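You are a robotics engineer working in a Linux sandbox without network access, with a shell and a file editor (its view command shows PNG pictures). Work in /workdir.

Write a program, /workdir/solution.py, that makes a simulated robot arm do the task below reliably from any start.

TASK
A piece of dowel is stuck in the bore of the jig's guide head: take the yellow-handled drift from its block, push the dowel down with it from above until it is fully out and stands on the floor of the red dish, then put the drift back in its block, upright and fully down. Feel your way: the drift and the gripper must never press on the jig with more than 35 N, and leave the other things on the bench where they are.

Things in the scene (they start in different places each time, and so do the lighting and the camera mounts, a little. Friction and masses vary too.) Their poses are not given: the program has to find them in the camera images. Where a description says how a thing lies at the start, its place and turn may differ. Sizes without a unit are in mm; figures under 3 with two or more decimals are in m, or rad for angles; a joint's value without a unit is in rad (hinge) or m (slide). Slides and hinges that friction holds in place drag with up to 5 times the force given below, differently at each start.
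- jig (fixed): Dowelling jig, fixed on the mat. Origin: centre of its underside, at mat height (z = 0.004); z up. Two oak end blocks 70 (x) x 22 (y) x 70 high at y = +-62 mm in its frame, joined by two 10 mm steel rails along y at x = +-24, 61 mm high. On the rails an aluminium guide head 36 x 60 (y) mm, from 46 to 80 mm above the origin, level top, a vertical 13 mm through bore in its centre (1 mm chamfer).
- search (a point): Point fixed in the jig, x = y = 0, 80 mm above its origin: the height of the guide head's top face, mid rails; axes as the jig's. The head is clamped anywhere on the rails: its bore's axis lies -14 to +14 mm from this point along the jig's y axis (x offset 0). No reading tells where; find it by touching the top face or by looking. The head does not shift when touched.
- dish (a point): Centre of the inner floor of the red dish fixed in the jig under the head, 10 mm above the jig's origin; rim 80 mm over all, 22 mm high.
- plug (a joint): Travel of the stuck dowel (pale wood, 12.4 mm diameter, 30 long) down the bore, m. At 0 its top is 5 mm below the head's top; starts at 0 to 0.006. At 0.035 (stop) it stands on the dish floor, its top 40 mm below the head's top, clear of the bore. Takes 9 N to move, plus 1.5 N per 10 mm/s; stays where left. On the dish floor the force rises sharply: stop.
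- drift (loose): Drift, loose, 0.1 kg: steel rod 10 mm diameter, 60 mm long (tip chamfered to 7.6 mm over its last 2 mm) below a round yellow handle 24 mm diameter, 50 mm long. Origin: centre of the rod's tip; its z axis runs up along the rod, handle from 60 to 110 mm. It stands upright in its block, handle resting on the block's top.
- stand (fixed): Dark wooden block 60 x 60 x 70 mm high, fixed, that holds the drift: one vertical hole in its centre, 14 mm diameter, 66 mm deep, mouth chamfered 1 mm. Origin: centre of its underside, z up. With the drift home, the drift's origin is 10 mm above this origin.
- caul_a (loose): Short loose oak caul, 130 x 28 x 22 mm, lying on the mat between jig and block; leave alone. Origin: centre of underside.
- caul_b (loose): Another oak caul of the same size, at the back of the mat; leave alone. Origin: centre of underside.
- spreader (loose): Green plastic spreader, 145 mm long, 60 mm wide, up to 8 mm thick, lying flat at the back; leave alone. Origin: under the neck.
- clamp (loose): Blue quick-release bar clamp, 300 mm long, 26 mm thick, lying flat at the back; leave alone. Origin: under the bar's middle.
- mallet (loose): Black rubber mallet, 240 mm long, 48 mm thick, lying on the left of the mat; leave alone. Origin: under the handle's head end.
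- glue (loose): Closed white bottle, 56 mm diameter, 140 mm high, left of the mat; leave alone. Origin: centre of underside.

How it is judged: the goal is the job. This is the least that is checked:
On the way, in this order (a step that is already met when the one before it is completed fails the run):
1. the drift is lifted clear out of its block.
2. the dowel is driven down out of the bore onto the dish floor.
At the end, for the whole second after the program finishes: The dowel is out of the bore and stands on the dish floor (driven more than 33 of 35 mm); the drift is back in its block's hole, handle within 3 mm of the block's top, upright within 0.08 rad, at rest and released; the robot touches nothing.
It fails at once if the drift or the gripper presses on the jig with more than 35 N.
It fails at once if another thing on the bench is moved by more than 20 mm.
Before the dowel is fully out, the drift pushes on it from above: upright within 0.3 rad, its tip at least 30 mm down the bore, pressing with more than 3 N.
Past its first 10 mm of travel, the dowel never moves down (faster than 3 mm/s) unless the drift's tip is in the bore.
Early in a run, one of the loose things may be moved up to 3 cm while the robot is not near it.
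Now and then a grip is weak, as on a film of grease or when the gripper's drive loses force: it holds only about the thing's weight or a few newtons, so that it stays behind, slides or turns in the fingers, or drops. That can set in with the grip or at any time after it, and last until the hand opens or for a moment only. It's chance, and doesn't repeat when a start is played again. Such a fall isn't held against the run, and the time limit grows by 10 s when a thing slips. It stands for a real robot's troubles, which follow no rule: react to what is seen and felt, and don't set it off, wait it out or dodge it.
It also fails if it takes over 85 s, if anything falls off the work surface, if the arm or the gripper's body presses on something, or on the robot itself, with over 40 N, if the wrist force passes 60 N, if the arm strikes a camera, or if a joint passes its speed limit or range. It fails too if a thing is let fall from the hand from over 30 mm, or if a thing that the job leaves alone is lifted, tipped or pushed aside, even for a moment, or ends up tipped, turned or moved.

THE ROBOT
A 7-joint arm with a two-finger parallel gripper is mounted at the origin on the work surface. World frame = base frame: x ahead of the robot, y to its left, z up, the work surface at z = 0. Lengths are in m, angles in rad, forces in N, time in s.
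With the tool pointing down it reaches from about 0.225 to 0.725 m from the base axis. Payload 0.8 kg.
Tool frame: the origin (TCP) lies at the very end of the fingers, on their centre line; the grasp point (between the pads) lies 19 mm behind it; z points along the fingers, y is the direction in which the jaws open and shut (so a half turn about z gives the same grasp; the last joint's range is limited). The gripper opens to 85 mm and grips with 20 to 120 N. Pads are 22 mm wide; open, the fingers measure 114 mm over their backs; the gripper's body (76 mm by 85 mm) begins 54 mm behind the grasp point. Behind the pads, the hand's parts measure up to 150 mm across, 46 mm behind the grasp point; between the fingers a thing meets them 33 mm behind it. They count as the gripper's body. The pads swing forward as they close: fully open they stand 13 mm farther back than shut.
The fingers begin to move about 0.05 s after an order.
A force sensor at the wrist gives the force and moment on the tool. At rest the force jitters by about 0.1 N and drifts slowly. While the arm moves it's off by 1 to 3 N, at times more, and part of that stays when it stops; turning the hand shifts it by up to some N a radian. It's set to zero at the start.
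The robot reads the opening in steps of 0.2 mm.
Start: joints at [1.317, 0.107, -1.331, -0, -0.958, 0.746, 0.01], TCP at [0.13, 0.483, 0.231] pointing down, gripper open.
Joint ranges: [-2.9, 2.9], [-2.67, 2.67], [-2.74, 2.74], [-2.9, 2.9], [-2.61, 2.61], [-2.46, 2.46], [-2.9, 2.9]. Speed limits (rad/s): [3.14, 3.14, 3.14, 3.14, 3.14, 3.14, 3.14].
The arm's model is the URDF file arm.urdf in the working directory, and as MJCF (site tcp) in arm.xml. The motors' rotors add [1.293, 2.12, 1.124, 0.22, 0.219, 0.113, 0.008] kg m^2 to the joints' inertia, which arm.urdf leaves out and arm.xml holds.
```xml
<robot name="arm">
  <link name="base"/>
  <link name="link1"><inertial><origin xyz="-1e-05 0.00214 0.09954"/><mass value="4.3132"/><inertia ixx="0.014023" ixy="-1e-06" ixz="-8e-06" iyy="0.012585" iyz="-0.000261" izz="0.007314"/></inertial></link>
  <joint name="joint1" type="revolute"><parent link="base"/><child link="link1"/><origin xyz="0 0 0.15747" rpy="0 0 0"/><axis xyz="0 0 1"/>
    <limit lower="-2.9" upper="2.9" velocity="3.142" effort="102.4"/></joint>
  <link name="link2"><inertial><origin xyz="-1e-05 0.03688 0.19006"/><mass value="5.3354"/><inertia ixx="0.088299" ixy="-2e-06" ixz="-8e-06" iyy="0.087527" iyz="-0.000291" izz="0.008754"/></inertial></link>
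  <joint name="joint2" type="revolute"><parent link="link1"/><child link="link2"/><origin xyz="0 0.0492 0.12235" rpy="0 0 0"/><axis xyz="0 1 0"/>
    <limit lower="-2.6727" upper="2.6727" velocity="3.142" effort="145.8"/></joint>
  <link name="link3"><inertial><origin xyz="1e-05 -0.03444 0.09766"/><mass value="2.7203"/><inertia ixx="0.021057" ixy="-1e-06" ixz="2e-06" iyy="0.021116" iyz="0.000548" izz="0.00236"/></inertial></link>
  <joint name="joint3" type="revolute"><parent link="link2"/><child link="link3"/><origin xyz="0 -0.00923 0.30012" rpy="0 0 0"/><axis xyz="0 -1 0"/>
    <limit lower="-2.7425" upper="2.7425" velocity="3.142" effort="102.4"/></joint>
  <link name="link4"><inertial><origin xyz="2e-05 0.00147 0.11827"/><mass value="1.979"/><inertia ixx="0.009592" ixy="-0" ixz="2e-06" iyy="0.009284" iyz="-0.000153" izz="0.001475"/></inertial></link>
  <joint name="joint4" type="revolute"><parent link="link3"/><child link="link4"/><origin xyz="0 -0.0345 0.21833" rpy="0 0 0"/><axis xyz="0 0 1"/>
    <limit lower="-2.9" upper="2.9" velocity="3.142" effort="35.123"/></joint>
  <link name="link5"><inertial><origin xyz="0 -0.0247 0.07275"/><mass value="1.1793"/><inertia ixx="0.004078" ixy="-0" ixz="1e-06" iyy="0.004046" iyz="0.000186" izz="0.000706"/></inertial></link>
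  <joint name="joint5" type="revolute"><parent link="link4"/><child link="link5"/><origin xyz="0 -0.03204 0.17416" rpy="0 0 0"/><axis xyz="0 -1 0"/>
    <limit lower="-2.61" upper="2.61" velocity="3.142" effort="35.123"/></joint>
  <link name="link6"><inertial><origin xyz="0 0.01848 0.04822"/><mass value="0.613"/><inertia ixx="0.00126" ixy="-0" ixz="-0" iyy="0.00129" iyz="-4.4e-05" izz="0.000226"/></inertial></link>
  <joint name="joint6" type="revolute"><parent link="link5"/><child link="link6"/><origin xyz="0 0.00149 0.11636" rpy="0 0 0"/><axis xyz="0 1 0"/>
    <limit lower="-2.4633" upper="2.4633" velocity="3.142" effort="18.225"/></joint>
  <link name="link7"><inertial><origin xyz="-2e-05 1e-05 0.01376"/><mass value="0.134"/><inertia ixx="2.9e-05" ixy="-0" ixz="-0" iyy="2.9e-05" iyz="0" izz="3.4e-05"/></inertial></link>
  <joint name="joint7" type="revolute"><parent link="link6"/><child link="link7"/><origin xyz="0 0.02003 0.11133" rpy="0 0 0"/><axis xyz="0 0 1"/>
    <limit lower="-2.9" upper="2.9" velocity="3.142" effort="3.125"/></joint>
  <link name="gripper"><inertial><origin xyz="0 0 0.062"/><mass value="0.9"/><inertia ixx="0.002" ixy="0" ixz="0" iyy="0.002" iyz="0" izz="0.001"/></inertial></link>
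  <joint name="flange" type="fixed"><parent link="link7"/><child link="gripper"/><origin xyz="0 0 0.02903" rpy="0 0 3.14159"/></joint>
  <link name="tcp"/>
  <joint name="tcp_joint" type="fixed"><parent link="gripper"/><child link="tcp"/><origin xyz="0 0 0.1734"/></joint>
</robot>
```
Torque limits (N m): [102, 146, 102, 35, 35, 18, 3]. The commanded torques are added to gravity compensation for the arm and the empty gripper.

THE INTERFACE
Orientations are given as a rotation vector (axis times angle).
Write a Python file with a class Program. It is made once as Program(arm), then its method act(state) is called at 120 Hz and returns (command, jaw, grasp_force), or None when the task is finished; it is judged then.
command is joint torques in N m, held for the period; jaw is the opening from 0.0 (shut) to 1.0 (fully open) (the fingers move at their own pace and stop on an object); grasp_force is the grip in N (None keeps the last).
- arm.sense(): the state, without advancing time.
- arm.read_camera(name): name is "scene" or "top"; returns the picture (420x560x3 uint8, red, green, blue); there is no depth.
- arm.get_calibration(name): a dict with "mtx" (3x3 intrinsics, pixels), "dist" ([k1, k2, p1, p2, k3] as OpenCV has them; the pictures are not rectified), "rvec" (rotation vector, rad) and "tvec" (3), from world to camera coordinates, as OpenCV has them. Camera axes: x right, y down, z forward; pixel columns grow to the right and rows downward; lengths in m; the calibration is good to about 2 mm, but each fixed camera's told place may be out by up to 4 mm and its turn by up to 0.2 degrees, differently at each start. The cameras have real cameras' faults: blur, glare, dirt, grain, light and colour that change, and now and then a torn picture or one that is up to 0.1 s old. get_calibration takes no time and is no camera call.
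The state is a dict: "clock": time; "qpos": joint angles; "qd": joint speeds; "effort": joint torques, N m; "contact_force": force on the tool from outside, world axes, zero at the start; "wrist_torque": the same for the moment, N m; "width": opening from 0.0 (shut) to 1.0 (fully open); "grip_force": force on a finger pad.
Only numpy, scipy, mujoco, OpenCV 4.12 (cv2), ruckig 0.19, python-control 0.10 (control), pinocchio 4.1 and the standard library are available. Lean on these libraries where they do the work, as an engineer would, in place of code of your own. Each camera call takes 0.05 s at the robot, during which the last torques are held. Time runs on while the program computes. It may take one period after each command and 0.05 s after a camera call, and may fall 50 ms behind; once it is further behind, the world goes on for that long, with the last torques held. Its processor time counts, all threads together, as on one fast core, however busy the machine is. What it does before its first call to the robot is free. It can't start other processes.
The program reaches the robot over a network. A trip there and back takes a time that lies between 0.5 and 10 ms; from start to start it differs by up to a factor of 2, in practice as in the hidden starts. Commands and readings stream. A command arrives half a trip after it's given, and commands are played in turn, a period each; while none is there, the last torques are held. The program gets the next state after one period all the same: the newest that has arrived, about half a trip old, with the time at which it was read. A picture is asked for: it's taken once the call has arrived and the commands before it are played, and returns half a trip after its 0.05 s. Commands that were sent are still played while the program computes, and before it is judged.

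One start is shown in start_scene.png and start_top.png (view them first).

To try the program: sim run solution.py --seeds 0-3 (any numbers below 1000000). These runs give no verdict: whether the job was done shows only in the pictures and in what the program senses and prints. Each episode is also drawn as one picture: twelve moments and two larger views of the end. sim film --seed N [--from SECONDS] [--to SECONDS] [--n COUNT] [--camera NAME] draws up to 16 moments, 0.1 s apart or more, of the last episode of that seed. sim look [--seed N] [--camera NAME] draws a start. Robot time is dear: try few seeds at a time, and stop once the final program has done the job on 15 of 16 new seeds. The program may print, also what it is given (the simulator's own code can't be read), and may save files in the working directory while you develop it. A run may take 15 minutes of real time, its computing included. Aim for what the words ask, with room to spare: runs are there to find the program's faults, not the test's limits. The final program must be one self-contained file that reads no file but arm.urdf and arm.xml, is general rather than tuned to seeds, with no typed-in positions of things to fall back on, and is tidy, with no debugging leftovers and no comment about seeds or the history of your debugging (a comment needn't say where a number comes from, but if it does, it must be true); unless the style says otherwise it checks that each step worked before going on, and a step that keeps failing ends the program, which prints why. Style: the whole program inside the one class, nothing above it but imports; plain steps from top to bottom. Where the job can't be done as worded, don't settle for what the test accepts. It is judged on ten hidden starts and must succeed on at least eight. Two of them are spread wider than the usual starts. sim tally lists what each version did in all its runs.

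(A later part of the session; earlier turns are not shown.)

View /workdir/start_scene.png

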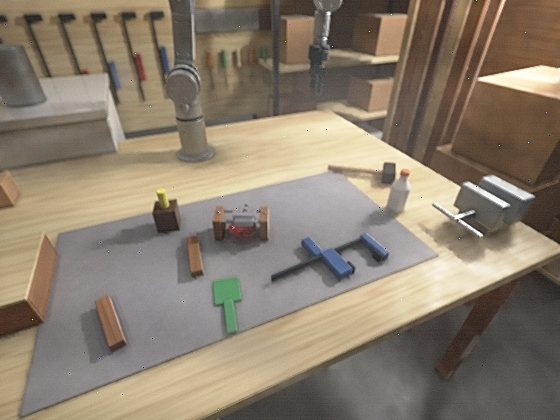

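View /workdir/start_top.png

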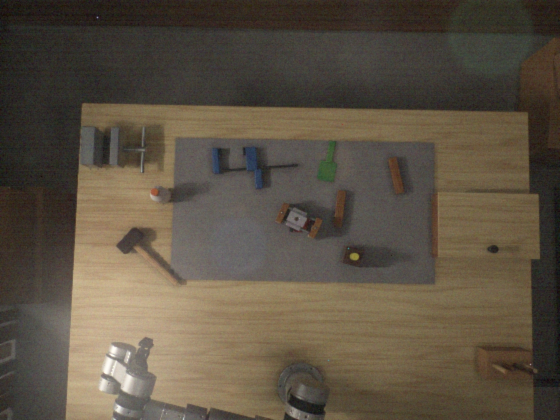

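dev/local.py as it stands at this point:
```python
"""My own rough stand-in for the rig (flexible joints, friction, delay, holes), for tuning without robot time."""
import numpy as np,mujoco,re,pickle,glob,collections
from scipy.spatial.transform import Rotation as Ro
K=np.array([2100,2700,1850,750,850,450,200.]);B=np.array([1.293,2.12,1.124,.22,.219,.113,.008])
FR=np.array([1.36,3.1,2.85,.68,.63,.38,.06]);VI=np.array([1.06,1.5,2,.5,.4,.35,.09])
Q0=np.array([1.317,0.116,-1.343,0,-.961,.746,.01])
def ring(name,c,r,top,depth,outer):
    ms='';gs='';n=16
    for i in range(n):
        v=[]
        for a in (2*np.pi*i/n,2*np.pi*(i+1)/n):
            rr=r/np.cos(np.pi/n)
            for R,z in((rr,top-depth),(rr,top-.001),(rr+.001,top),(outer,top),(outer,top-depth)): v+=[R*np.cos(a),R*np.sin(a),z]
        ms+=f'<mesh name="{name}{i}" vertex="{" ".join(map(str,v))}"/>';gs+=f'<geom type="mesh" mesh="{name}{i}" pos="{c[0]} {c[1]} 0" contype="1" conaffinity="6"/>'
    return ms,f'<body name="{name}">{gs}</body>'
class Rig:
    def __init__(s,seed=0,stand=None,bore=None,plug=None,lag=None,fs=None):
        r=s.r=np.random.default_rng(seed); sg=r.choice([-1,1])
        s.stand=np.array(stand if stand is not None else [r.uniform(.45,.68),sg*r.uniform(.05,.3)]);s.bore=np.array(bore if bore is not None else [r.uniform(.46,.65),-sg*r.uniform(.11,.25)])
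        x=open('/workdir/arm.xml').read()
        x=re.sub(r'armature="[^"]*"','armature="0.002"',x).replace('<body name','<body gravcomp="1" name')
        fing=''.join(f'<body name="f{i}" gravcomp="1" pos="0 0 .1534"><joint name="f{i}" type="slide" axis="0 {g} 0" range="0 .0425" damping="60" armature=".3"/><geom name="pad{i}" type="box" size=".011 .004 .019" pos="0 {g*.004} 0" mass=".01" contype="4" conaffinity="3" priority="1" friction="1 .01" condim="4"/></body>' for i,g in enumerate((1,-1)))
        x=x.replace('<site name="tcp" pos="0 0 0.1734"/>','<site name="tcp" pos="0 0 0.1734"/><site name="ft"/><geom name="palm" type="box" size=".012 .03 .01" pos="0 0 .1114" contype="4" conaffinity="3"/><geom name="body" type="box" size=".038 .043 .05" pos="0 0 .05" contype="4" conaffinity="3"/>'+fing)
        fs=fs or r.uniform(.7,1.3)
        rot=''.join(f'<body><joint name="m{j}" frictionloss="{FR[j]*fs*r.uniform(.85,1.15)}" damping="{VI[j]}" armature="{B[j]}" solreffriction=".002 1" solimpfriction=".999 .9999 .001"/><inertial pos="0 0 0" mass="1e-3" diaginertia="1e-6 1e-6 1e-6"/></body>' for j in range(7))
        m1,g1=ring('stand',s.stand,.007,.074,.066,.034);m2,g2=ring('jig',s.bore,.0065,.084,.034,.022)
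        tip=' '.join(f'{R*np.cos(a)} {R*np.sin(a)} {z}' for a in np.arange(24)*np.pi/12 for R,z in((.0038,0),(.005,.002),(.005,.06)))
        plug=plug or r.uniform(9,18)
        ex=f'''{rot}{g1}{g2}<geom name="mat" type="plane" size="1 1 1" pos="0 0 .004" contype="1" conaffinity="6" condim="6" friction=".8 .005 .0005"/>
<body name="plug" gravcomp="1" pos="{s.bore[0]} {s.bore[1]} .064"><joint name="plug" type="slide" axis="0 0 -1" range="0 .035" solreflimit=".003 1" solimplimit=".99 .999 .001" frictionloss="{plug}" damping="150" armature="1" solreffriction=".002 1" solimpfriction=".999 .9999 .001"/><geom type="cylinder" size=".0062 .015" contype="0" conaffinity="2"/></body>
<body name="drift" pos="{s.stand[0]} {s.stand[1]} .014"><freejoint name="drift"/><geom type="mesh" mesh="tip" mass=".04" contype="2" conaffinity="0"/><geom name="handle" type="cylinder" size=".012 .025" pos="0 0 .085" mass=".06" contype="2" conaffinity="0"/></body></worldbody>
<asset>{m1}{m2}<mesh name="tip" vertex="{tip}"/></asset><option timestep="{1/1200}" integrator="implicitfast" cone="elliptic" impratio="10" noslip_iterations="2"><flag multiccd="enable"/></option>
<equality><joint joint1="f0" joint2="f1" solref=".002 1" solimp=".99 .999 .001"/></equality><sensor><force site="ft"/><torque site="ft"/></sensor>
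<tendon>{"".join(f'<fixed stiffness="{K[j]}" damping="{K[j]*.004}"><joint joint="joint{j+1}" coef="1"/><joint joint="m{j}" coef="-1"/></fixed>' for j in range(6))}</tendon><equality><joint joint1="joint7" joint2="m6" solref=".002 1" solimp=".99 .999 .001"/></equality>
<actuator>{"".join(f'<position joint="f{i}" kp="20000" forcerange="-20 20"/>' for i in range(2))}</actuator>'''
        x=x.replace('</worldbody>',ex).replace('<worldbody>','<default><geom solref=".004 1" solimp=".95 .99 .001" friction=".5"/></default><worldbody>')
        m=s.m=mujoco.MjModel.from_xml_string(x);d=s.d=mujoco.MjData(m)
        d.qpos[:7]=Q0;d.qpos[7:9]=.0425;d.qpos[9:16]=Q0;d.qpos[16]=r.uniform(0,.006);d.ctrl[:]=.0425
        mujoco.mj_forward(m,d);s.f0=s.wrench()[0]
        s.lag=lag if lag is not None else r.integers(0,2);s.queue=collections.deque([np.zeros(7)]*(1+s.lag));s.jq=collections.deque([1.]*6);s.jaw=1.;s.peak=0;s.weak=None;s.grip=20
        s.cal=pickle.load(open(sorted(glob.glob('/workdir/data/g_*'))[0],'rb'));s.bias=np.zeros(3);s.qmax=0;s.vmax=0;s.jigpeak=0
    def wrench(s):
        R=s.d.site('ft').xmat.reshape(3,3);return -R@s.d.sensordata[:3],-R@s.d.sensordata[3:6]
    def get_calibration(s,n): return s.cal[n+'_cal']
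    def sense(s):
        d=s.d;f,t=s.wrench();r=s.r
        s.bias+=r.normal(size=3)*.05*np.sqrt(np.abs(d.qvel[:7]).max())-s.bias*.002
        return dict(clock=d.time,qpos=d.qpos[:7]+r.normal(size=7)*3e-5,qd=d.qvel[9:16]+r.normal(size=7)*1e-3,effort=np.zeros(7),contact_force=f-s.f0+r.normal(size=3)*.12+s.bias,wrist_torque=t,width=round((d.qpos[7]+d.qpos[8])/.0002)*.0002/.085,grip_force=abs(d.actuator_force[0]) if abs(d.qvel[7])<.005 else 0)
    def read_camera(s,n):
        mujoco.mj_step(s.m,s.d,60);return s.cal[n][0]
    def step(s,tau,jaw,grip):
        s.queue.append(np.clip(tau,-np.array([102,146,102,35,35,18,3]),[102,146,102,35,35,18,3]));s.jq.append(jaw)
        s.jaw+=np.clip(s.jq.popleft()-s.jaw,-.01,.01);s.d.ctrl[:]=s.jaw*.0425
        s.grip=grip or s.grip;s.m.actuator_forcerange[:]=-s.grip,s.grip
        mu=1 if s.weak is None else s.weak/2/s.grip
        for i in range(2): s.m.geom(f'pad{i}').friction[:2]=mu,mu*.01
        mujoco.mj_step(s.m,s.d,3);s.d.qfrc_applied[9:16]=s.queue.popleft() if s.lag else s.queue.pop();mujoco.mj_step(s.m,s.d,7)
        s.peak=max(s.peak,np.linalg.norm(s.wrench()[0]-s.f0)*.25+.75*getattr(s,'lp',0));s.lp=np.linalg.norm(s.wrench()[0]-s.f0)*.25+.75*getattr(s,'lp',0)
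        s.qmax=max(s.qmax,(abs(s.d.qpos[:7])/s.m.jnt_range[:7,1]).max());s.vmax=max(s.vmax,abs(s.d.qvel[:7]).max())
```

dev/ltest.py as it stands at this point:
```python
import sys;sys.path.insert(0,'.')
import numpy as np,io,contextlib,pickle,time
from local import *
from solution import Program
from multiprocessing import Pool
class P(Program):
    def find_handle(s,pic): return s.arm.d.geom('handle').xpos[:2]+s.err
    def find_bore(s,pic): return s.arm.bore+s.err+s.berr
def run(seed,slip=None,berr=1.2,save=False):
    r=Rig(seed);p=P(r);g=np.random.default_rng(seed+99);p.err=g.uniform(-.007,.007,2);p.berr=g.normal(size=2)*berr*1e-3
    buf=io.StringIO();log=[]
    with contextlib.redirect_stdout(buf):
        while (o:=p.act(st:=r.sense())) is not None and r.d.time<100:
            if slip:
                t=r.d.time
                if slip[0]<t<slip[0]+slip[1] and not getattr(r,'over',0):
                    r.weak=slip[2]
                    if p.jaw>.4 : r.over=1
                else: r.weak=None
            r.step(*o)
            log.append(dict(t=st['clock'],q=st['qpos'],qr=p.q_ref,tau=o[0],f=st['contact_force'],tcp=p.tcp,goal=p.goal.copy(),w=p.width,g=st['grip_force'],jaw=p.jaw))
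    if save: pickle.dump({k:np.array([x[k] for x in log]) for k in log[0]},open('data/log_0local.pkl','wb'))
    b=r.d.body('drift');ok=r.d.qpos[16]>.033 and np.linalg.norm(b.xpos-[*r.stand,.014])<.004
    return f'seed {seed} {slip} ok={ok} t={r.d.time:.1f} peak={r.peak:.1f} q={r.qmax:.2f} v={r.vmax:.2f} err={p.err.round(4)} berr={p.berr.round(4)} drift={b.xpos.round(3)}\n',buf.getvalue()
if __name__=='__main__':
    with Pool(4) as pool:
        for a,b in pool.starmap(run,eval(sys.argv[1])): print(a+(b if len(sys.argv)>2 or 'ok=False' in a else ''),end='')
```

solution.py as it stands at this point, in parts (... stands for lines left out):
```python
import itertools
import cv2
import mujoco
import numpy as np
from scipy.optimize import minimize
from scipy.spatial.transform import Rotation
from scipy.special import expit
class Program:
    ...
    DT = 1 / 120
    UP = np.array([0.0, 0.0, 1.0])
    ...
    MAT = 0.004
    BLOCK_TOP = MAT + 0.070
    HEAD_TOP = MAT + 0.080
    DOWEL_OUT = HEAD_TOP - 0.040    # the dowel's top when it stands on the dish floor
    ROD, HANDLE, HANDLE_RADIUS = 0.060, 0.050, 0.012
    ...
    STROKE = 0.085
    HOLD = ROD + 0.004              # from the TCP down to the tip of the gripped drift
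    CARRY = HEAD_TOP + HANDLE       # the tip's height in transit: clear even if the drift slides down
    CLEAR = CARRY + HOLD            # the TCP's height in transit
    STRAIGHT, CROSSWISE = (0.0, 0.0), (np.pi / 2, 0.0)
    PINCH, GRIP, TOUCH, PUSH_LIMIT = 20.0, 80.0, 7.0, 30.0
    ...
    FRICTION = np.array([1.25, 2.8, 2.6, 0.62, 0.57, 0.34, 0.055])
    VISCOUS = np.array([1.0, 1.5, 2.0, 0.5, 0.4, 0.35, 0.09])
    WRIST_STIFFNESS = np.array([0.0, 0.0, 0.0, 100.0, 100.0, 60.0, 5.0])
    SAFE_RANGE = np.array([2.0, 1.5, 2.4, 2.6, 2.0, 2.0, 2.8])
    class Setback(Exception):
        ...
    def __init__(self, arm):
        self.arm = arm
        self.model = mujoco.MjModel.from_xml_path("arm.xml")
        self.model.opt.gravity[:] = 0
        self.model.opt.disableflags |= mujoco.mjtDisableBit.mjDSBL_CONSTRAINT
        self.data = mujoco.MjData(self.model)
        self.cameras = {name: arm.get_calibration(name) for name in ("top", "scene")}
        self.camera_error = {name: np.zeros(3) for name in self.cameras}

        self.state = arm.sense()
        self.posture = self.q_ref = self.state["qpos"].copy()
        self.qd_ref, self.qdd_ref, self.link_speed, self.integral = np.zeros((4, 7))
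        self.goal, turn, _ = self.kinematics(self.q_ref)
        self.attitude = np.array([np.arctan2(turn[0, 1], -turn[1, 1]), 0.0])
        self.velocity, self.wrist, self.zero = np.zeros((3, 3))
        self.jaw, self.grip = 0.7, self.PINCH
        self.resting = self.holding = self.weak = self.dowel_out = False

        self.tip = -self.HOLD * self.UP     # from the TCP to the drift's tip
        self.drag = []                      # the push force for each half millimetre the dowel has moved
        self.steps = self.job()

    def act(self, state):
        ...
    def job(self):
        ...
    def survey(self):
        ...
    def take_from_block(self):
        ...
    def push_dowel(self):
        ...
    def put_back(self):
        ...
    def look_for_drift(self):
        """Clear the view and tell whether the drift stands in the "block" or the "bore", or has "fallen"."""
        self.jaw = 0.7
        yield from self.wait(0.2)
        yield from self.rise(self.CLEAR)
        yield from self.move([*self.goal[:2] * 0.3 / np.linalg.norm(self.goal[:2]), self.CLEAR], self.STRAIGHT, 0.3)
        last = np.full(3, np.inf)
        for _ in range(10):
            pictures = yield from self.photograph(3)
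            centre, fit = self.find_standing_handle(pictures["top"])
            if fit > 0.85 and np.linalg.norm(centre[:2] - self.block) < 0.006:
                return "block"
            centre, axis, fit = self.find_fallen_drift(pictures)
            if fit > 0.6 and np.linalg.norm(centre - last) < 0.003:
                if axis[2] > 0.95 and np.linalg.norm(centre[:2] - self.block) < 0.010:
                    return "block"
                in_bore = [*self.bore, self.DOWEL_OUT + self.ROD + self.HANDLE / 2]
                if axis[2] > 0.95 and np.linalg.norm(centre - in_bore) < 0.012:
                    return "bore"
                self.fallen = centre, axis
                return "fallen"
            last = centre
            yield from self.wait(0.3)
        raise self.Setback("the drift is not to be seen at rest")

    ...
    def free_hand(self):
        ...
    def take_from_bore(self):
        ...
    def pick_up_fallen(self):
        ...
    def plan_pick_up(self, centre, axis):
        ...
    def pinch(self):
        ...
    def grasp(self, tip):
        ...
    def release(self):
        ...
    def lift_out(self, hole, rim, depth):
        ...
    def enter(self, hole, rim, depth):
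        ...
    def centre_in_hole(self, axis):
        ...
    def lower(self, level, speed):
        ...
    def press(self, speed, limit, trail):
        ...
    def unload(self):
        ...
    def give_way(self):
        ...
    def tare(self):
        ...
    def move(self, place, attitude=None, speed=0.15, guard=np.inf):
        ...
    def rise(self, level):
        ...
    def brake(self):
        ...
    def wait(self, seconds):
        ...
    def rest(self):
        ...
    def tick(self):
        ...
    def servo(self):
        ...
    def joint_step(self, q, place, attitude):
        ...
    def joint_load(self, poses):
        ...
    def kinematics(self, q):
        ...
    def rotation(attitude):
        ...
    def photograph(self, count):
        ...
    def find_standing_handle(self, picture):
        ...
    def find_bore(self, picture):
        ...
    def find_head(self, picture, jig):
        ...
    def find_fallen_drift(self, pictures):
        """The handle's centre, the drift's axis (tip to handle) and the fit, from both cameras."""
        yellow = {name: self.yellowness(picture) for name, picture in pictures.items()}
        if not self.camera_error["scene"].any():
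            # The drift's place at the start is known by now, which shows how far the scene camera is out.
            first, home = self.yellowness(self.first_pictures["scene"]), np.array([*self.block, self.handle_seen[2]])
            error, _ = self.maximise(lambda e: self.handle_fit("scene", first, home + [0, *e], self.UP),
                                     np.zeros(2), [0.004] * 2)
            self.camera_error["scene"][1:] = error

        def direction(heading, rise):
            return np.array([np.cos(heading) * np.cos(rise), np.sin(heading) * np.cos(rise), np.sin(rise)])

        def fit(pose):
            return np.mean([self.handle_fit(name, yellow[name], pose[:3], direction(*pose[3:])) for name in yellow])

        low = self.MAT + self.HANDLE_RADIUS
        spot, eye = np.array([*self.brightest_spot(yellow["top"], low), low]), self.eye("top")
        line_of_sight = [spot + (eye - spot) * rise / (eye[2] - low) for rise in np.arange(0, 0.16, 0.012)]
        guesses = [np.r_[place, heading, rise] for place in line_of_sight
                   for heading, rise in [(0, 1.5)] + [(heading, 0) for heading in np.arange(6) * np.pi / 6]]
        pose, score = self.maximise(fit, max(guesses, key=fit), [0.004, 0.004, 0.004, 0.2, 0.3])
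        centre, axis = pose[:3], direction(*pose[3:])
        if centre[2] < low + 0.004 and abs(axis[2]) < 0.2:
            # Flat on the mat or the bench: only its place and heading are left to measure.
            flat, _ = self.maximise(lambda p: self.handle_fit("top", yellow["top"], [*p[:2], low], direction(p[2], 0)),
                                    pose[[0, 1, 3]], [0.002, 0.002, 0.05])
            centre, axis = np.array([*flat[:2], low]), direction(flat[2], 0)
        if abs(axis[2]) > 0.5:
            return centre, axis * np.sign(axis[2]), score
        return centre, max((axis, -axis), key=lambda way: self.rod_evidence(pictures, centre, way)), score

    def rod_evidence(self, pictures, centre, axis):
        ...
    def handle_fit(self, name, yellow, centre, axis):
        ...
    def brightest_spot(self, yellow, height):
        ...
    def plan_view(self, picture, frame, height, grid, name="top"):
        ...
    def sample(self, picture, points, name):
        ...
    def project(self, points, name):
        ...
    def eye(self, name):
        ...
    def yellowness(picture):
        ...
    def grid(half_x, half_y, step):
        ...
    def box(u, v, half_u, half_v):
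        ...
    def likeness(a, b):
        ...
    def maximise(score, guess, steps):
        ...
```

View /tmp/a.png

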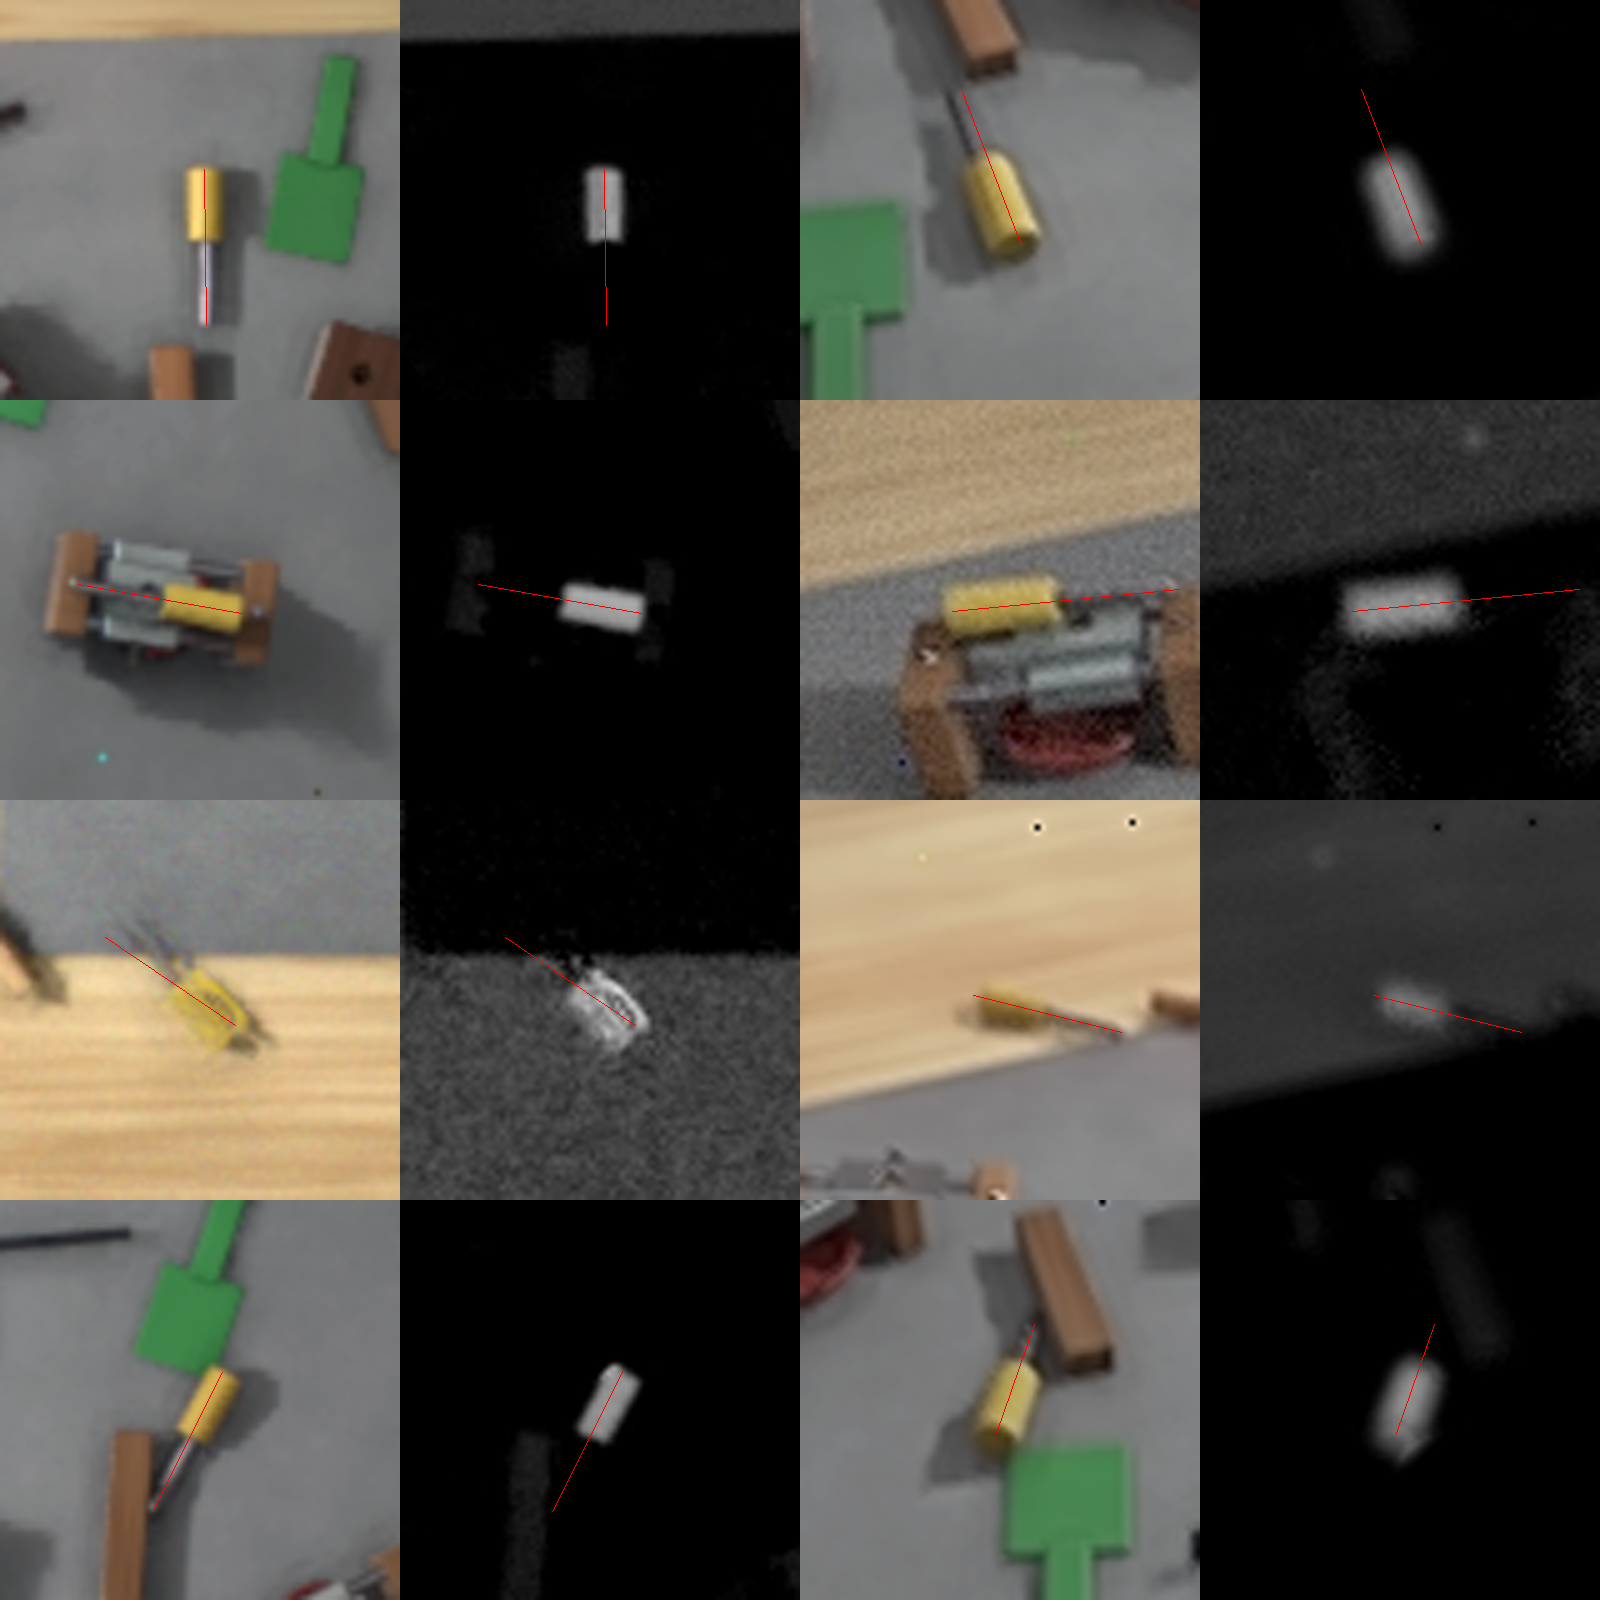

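```bash
cd /workdir; python - <<'E'
s=open('solution.py').read()
s=s.replace("if centre[2] < low + 0.004 and abs(axis[2]) < 0.2:","if centre[2] < low + 0.004 and abs(axis[2]) < 0.5:")
s=s.replace("if axis[2] > 0.95 and np.linalg.norm(centre - in_bore) < 0.012:","if axis[2] > 0.95 and np.linalg.norm(centre - in_bore) < 0.012 and self.dowel_out:")
s=s.replace("np.array([np.arctan2(turn[0, 1], -turn[1, 1]), 0.0])","np.array([np.arctan2(-turn[0, 1], turn[1, 1]), np.arcsin(-turn[2, 0])])")
open('solution.py','w').write(s)
s=open('dev/local.py').read()
s=s.replace("s.grip=grip or s.grip;","s.grip=grip or s.grip\n        if s.weak is not None and s.drive: s.grip=4.5\n        ").replace("s.weak=None;","s.weak=None;s.drive=True;")
open('dev/local.py','w').write(s)
E
python - <<'E'
import sys;sys.path[:0]=['.','dev']
from local import *
from solution import Program
p=Program(Rig(0));print(p.attitude,p.rotation(p.attitude).round(3),p.kinematics(p.q_ref)[1].round(3),p.rotation((0,0)).round(2),p.rotation((0,.5)).round(2),sep='\n')
E
```

```text
[-1.83459718  0.02447216]
[[-0.261 -0.965 -0.006]
 [-0.965  0.261 -0.024]
 [ 0.024  0.    -1.   ]]
[[ 0.261  0.965 -0.006]
 [ 0.965 -0.261 -0.024]
 [-0.024  0.    -1.   ]]
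[[ 1. -0. -0.]
 [-0. -1.  0.]
 [-0.  0. -1.]]
[[ 0.88 -0.    0.48]
 [-0.   -1.   -0.  ]
 [ 0.48  0.   -0.88]]
```

```bash
cd /workdir; sed -i 's/np.arctan2(-turn\[0, 1\], turn\[1, 1\]), np.arcsin(-turn\[2, 0\])/np.arctan2(turn[1, 0], turn[0, 0]), np.arcsin(turn[2, 0])/' solution.py
cat > dev/ltest.py <<'E'
import sys;sys.path.insert(0,'.')
import numpy as np,io,contextlib,pickle,time,mujoco
from local import *
from solution import Program
from multiprocessing import Pool
class P(Program):
    def photograph(s,n):
        yield from s.wait(.1); yield from s.rest()
        for _ in range(2*n+3): s.arm.read_camera('top')
        return dict(top=0,scene=0)
    def find_standing_handle(s,pic):
        h=s.arm.d.geom('handle'); return np.r_[h.xpos[:2]+s.err-s.camera_error['top'][:2],.099],(.99 if abs(h.xmat[8])>.95 else .7)
    def find_bore(s,pic): return s.arm.bore+s.err+s.berr,.9
    def find_fallen_drift(s,pic):
        h=s.arm.d.geom('handle');a=h.xmat[[2,5,8]]+s.g.normal(size=3)*.02
        if h.xpos[2]<.02:a[2]=0
        return h.xpos+np.r_[s.err-s.camera_error['top'][:2],0]+s.g.normal(size=3)*.0006,a/np.linalg.norm(a),.9
def run(seed,slip=None,berr=1.2,save=False,**kw):
    r=Rig(seed,**kw);p=P(r);g=p.g=np.random.default_rng(seed+99);p.err=g.uniform(-.007,.007,2);p.berr=g.normal(size=2)*berr*1e-3
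    r.m.geom('mat').friction[2]=.002
    buf=io.StringIO();log=[];jig=r.m.body('jig').id;jp=lp=0;f6=np.zeros(6)
    with contextlib.redirect_stdout(buf):
        while (o:=p.act(st:=r.sense())) is not None and r.d.time<100:
            if slip:
                t=r.d.time;r.drive=slip[3]
                if slip[0]<t<slip[0]+slip[1] and not getattr(r,'over',0):
                    r.weak=slip[2]
                    if p.jaw>.4 : r.over=1
                else: r.weak=None
            r.step(*o);F=0
            for i,c in enumerate(r.d.contact):
                if jig in r.m.geom_bodyid[c.geom]: mujoco.mj_contactForce(r.m,r.d,i,f6);F+=f6[0]
            lp+=.25*(F-lp);jp=max(jp,lp) if p.holding else jp
            log.append(dict(t=st['clock'],q=st['qpos'],qr=p.q_ref,tau=o[0],f=st['contact_force'],tcp=p.tcp,goal=p.goal.copy(),w=p.width,g=st['grip_force'],jaw=p.jaw))
    if save: pickle.dump({k:np.array([x[k] for x in log]) for k in log[0]},open('data/log_0local.pkl','wb'))
    b=r.d.body('drift');ok=r.d.qpos[16]>.033 and np.linalg.norm(b.xpos-[*r.stand,.014])<.004 and r.d.time<95
    return f'seed {seed} {slip} ok={ok} t={r.d.time:.1f} peak={r.peak:.1f} jig={jp:.0f} q={r.qmax:.2f} v={r.vmax:.2f} berr={(p.berr*1e3).round(1)} drift={b.xpos.round(3)}\n',''.join('    '+l+'\n' for l in buf.getvalue().splitlines() if not l.startswith('Done'))
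def run2(a): return run(*a[:-1],**a[-1]) if isinstance(a[-1],dict) else run(*a)
if __name__=='__main__':
    with Pool(4) as pool:
        for a,b in pool.map(run2,eval(sys.argv[1]),1): print(a+(b if len(sys.argv)>2 or 'ok=False' in a else ''),end='')
E
export OMP_NUM_THREADS=1 OPENBLAS_NUM_THREADS=1; python dev/ltest.py "[(i,None,4.) for i in range(8)]+[(0,None,1,dict(stand=(.72,.25),bore=(.4,-.15),plug=24)),(1,None,1,dict(stand=(.36,-.1),bore=(.72,.2),lag=1,fs=.6))]"; python dev/ltest.py "[(i,(t,99,.7,1)) for i,t in enumerate(np.arange(8.,32,1).tolist())]" v
```

```text
seed 0 None ok=True t=34.7 peak=18.5 jig=8 q=0.70 v=2.08 berr=[0.2 2.7] drift=[0.512 0.06  0.014]
seed 1 None ok=True t=35.4 peak=26.0 jig=5 q=0.69 v=2.07 berr=[3.1 2.2] drift=[ 0.669 -0.086  0.014]
seed 2 None ok=True t=41.8 peak=23.9 jig=7 q=0.70 v=2.07 berr=[2.4 3. ] drift=[0.52  0.254 0.014]
seed 3 None ok=True t=38.9 peak=23.2 jig=7 q=0.70 v=2.07 berr=[ 3.8 -4.3] drift=[0.505 0.25  0.014]
seed 4 None ok=True t=40.1 peak=24.9 jig=7 q=0.69 v=2.07 berr=[ 2.6 -4.8] drift=[0.568 0.293 0.014]
seed 5 None ok=True t=35.0 peak=27.1 jig=5 q=0.69 v=2.07 berr=[-2.5 -0. ] drift=[0.637 0.179 0.014]
seed 6 None ok=True t=46.0 peak=27.2 jig=8 q=0.70 v=2.07 berr=[ 8.  -0.2] drift=[ 0.53  -0.142  0.014]
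seed 7 None ok=True t=36.8 peak=22.9 jig=4 q=0.69 v=2.07 berr=[ 2.  -0.7] drift=[0.657 0.244 0.014]
seed 0 None ok=True t=37.9 peak=27.9 jig=5 q=0.70 v=2.07 berr=[0.1 0.7] drift=[0.722 0.25  0.014]
seed 1 None ok=True t=35.6 peak=23.3 jig=7 q=0.72 v=2.40 berr=[0.8 0.5] drift=[ 0.361 -0.1    0.014]
seed 0 (8.0, 99, 0.7, 1) ok=True t=36.5 peak=18.1 jig=6 q=0.70 v=2.08 berr=[0.1 0.8] drift=[0.512 0.06  0.014]
    The grip is weak: gripping anew.
    The dowel slid 31 mm at 11 N and met the dish floor.
seed 1 (9.0, 99, 0.7, 1) ok=True t=39.0 peak=24.6 jig=8 q=0.69 v=2.07 berr=[0.9 0.7] drift=[ 0.667 -0.086  0.014]
    The grip is weak: gripping anew.
    The dowel slid 34 mm at 18 N and met the dish floor.
    The drift has slid in the fingers: gripping it anew.
seed 2 (10.0, 99, 0.7, 1) ok=True t=51.1 peak=23.9 jig=6 q=0.70 v=2.09 berr=[0.7 0.9] drift=[0.52  0.254 0.014]
    Setback at 12.5 s: the drift was not held firmly in its block.
    The dowel slid 33 mm at 16 N and met the dish floor.
seed 3 (11.0, 99, 0.7, 1) ok=True t=51.3 peak=23.2 jig=6 q=0.70 v=2.07 berr=[ 1.1 -1.3] drift=[0.506 0.25  0.014]
    Setback at 13.6 s: the drift was not held firmly in its block.
    The dowel slid 31 mm at 16 N and met the dish floor.
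seed 4 (12.0, 99, 0.7, 1) ok=True t=53.2 peak=25.1 jig=7 q=0.69 v=2.08 berr=[ 0.8 -1.4] drift=[0.568 0.294 0.014]
    Setback at 14.5 s: the drift was not held firmly in its block.
    The dowel slid 30 mm at 18 N and met the dish floor.
seed 5 (13.0, 99, 0.7, 1) ok=True t=50.7 peak=26.6 jig=4 q=0.69 v=2.08 berr=[-0.7 -0. ] drift=[0.637 0.179 0.014]
    Setback at 13.5 s: the drift slipped out of the fingers.
    The dowel slid 30 mm at 20 N and met the dish floor.
seed 6 (14.0, 99, 0.7, 1) ok=True t=51.0 peak=27.2 jig=5 q=0.70 v=2.08 berr=[ 2.4 -0.1] drift=[ 0.53  -0.142  0.014]
    Setback at 14.3 s: the drift slipped out of the fingers.
    The dowel slid 30 mm at 20 N and met the dish floor.
seed 7 (15.0, 99, 0.7, 1) ok=True t=74.3 peak=22.4 jig=6 q=0.70 v=2.07 berr=[ 0.6 -0.2] drift=[0.656 0.244 0.014]
    Setback at 15.2 s: the drift slipped out of the fingers.
    Picking the drift up at [0.605 0.081 0.016].
    The dowel slid 32 mm at 14 N and met the dish floor.
seed 8 (16.0, 99, 0.7, 1) ok=True t=72.0 peak=22.8 jig=6 q=0.70 v=2.07 berr=[-0.1  2.1] drift=[0.678 0.13  0.014]
    Setback at 16.2 s: the drift slipped out of the fingers.
    Picking the drift up at [ 0.606 -0.272  0.15 ].
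    The dowel slid 30 mm at 16 N and met the dish floor.
seed 9 (17.0, 99, 0.7, 1) ok=True t=74.6 peak=25.7 jig=4 q=0.70 v=2.08 berr=[ 2.4 -1.4] drift=[ 0.517 -0.201  0.014]
    Setback at 17.2 s: the drift slipped out of the fingers.
    Picking the drift up at [0.608 0.211 0.159].
    The dowel slid 30 mm at 19 N and met the dish floor.
seed 10 (18.0, 99, 0.7, 1) ok=True t=48.0 peak=25.0 jig=2 q=0.70 v=2.07 berr=[ 0.  -1.5] drift=[0.498 0.256 0.014]
    The dowel slid 30 mm at 17 N and met the dish floor.
    The drift has slid in the fingers: gripping it anew.
seed 11 (19.0, 99, 0.7, 1) ok=True t=39.1 peak=20.4 jig=3 q=0.70 v=2.07 berr=[ 1.5 -0. ] drift=[ 0.567 -0.2    0.014]
    The dowel slid 34 mm at 13 N and met the dish floor.
    The drift has slid in the fingers: gripping it anew.
seed 12 (20.0, 99, 0.7, 1) ok=True t=42.6 peak=20.5 jig=4 q=0.69 v=2.07 berr=[ 0.2 -0.8] drift=[0.669 0.099 0.014]
    The dowel slid 34 mm at 13 N and met the dish floor.
    The drift has slid in the fingers: gripping it anew.
seed 13 (21.0, 99, 0.7, 1) ok=True t=43.7 peak=22.1 jig=4 q=0.69 v=2.07 berr=[-0.7  0.3] drift=[0.647 0.254 0.014]
    The dowel slid 32 mm at 15 N and met the dish floor.
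    The drift has slid in the fingers: gripping it anew.
seed 14 (22.0, 99, 0.7, 1) ok=True t=44.3 peak=25.3 jig=8 q=0.70 v=2.10 berr=[-0.1 -2.7] drift=[ 0.534 -0.224  0.014]
    The dowel slid 36 mm at 18 N and met the dish floor.
    The drift has slid in the fingers: gripping it anew.
seed 15 (23.0, 99, 0.7, 1) ok=True t=41.8 peak=26.7 jig=5 q=0.69 v=2.07 berr=[-1.1  1.1] drift=[0.639 0.138 0.014]
    The dowel slid 35 mm at 20 N and met the dish floor.
    The drift has slid in the fingers: gripping it anew.
seed 16 (24.0, 99, 0.7, 1) ok=True t=47.9 peak=24.3 jig=6 q=0.78 v=2.35 berr=[-0.9  1.1] drift=[0.549 0.074 0.014]
    The dowel slid 30 mm at 17 N and met the dish floor.
    Setback at 24.2 s: the drift slipped out of the fingers.
    Picking the drift up at [0.614 0.061 0.016].
seed 17 (25.0, 99, 0.7, 1) ok=True t=44.2 peak=27.7 jig=5 q=0.70 v=2.19 berr=[ 1.2 -2. ] drift=[0.487 0.189 0.014]
    The dowel slid 30 mm at 20 N and met the dish floor.
    Setback at 25.2 s: the drift slipped out of the fingers.
    Picking the drift up at [0.492 0.15  0.099].
seed 18 (26.0, 99, 0.7, 1) ok=False t=50.0 peak=26.6 jig=8 q=0.76 v=2.07 berr=[-1.6  1.9] drift=[0.658 0.202 0.114]
    The dowel slid 30 mm at 19 N and met the dish floor.
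    Setback at 26.2 s: the drift slipped out of the fingers.
    Picking the drift up at [0.659 0.202 0.029].
    Setback at 29.4 s: the fallen drift is out of reach.
    Picking the drift up at [0.658 0.202 0.028].
    Setback at 31.5 s: the fallen drift is out of reach.
    Picking the drift up at [0.659 0.202 0.03 ].
    Setback at 38.9 s: the hand met something on its way.
    Picking the drift up at [0.659 0.203 0.029].
    Setback at 45.9 s: the fallen drift is out of reach.
    Picking the drift up at [0.659 0.202 0.029].
    Setback at 47.9 s: the fallen drift is out of reach.
    Stopped at 49.5 s: six tries were not enough; in the last, the fallen drift is out of reach.
seed 19 (27.0, 99, 0.7, 1) ok=True t=30.3 peak=23.7 jig=4 q=0.70 v=2.07 berr=[ 0.1 -2.4] drift=[0.664 0.118 0.014]
    The dowel slid 31 mm at 17 N and met the dish floor.
    Setback at 27.2 s: the drift slipped out of the fingers.
seed 20 (28.0, 99, 0.7, 1) ok=True t=34.2 peak=18.4 jig=5 q=0.70 v=2.06 berr=[-1.  -0.3] drift=[0.557 0.081 0.014]
    The dowel slid 35 mm at 11 N and met the dish floor.
seed 21 (29.0, 99, 0.7, 1) ok=True t=32.4 peak=19.8 jig=8 q=0.70 v=2.07 berr=[ 0.  -0.9] drift=[ 0.589 -0.228  0.014]
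    The dowel slid 30 mm at 12 N and met the dish floor.
    Setback at 29.3 s: the drift slipped out of the fingers.
seed 22 (30.0, 99, 0.7, 1) ok=True t=34.7 peak=21.2 jig=3 q=0.70 v=2.07 berr=[ 0.3 -1.3] drift=[0.496 0.072 0.014]
    The dowel slid 34 mm at 13 N and met the dish floor.
seed 23 (31.0, 99, 0.7, 1) ok=True t=36.0 peak=22.3 jig=3 q=0.70 v=2.07 berr=[0.  1.2] drift=[ 0.598 -0.082  0.014]
    The dowel slid 34 mm at 15 N and met the dish floor.
```

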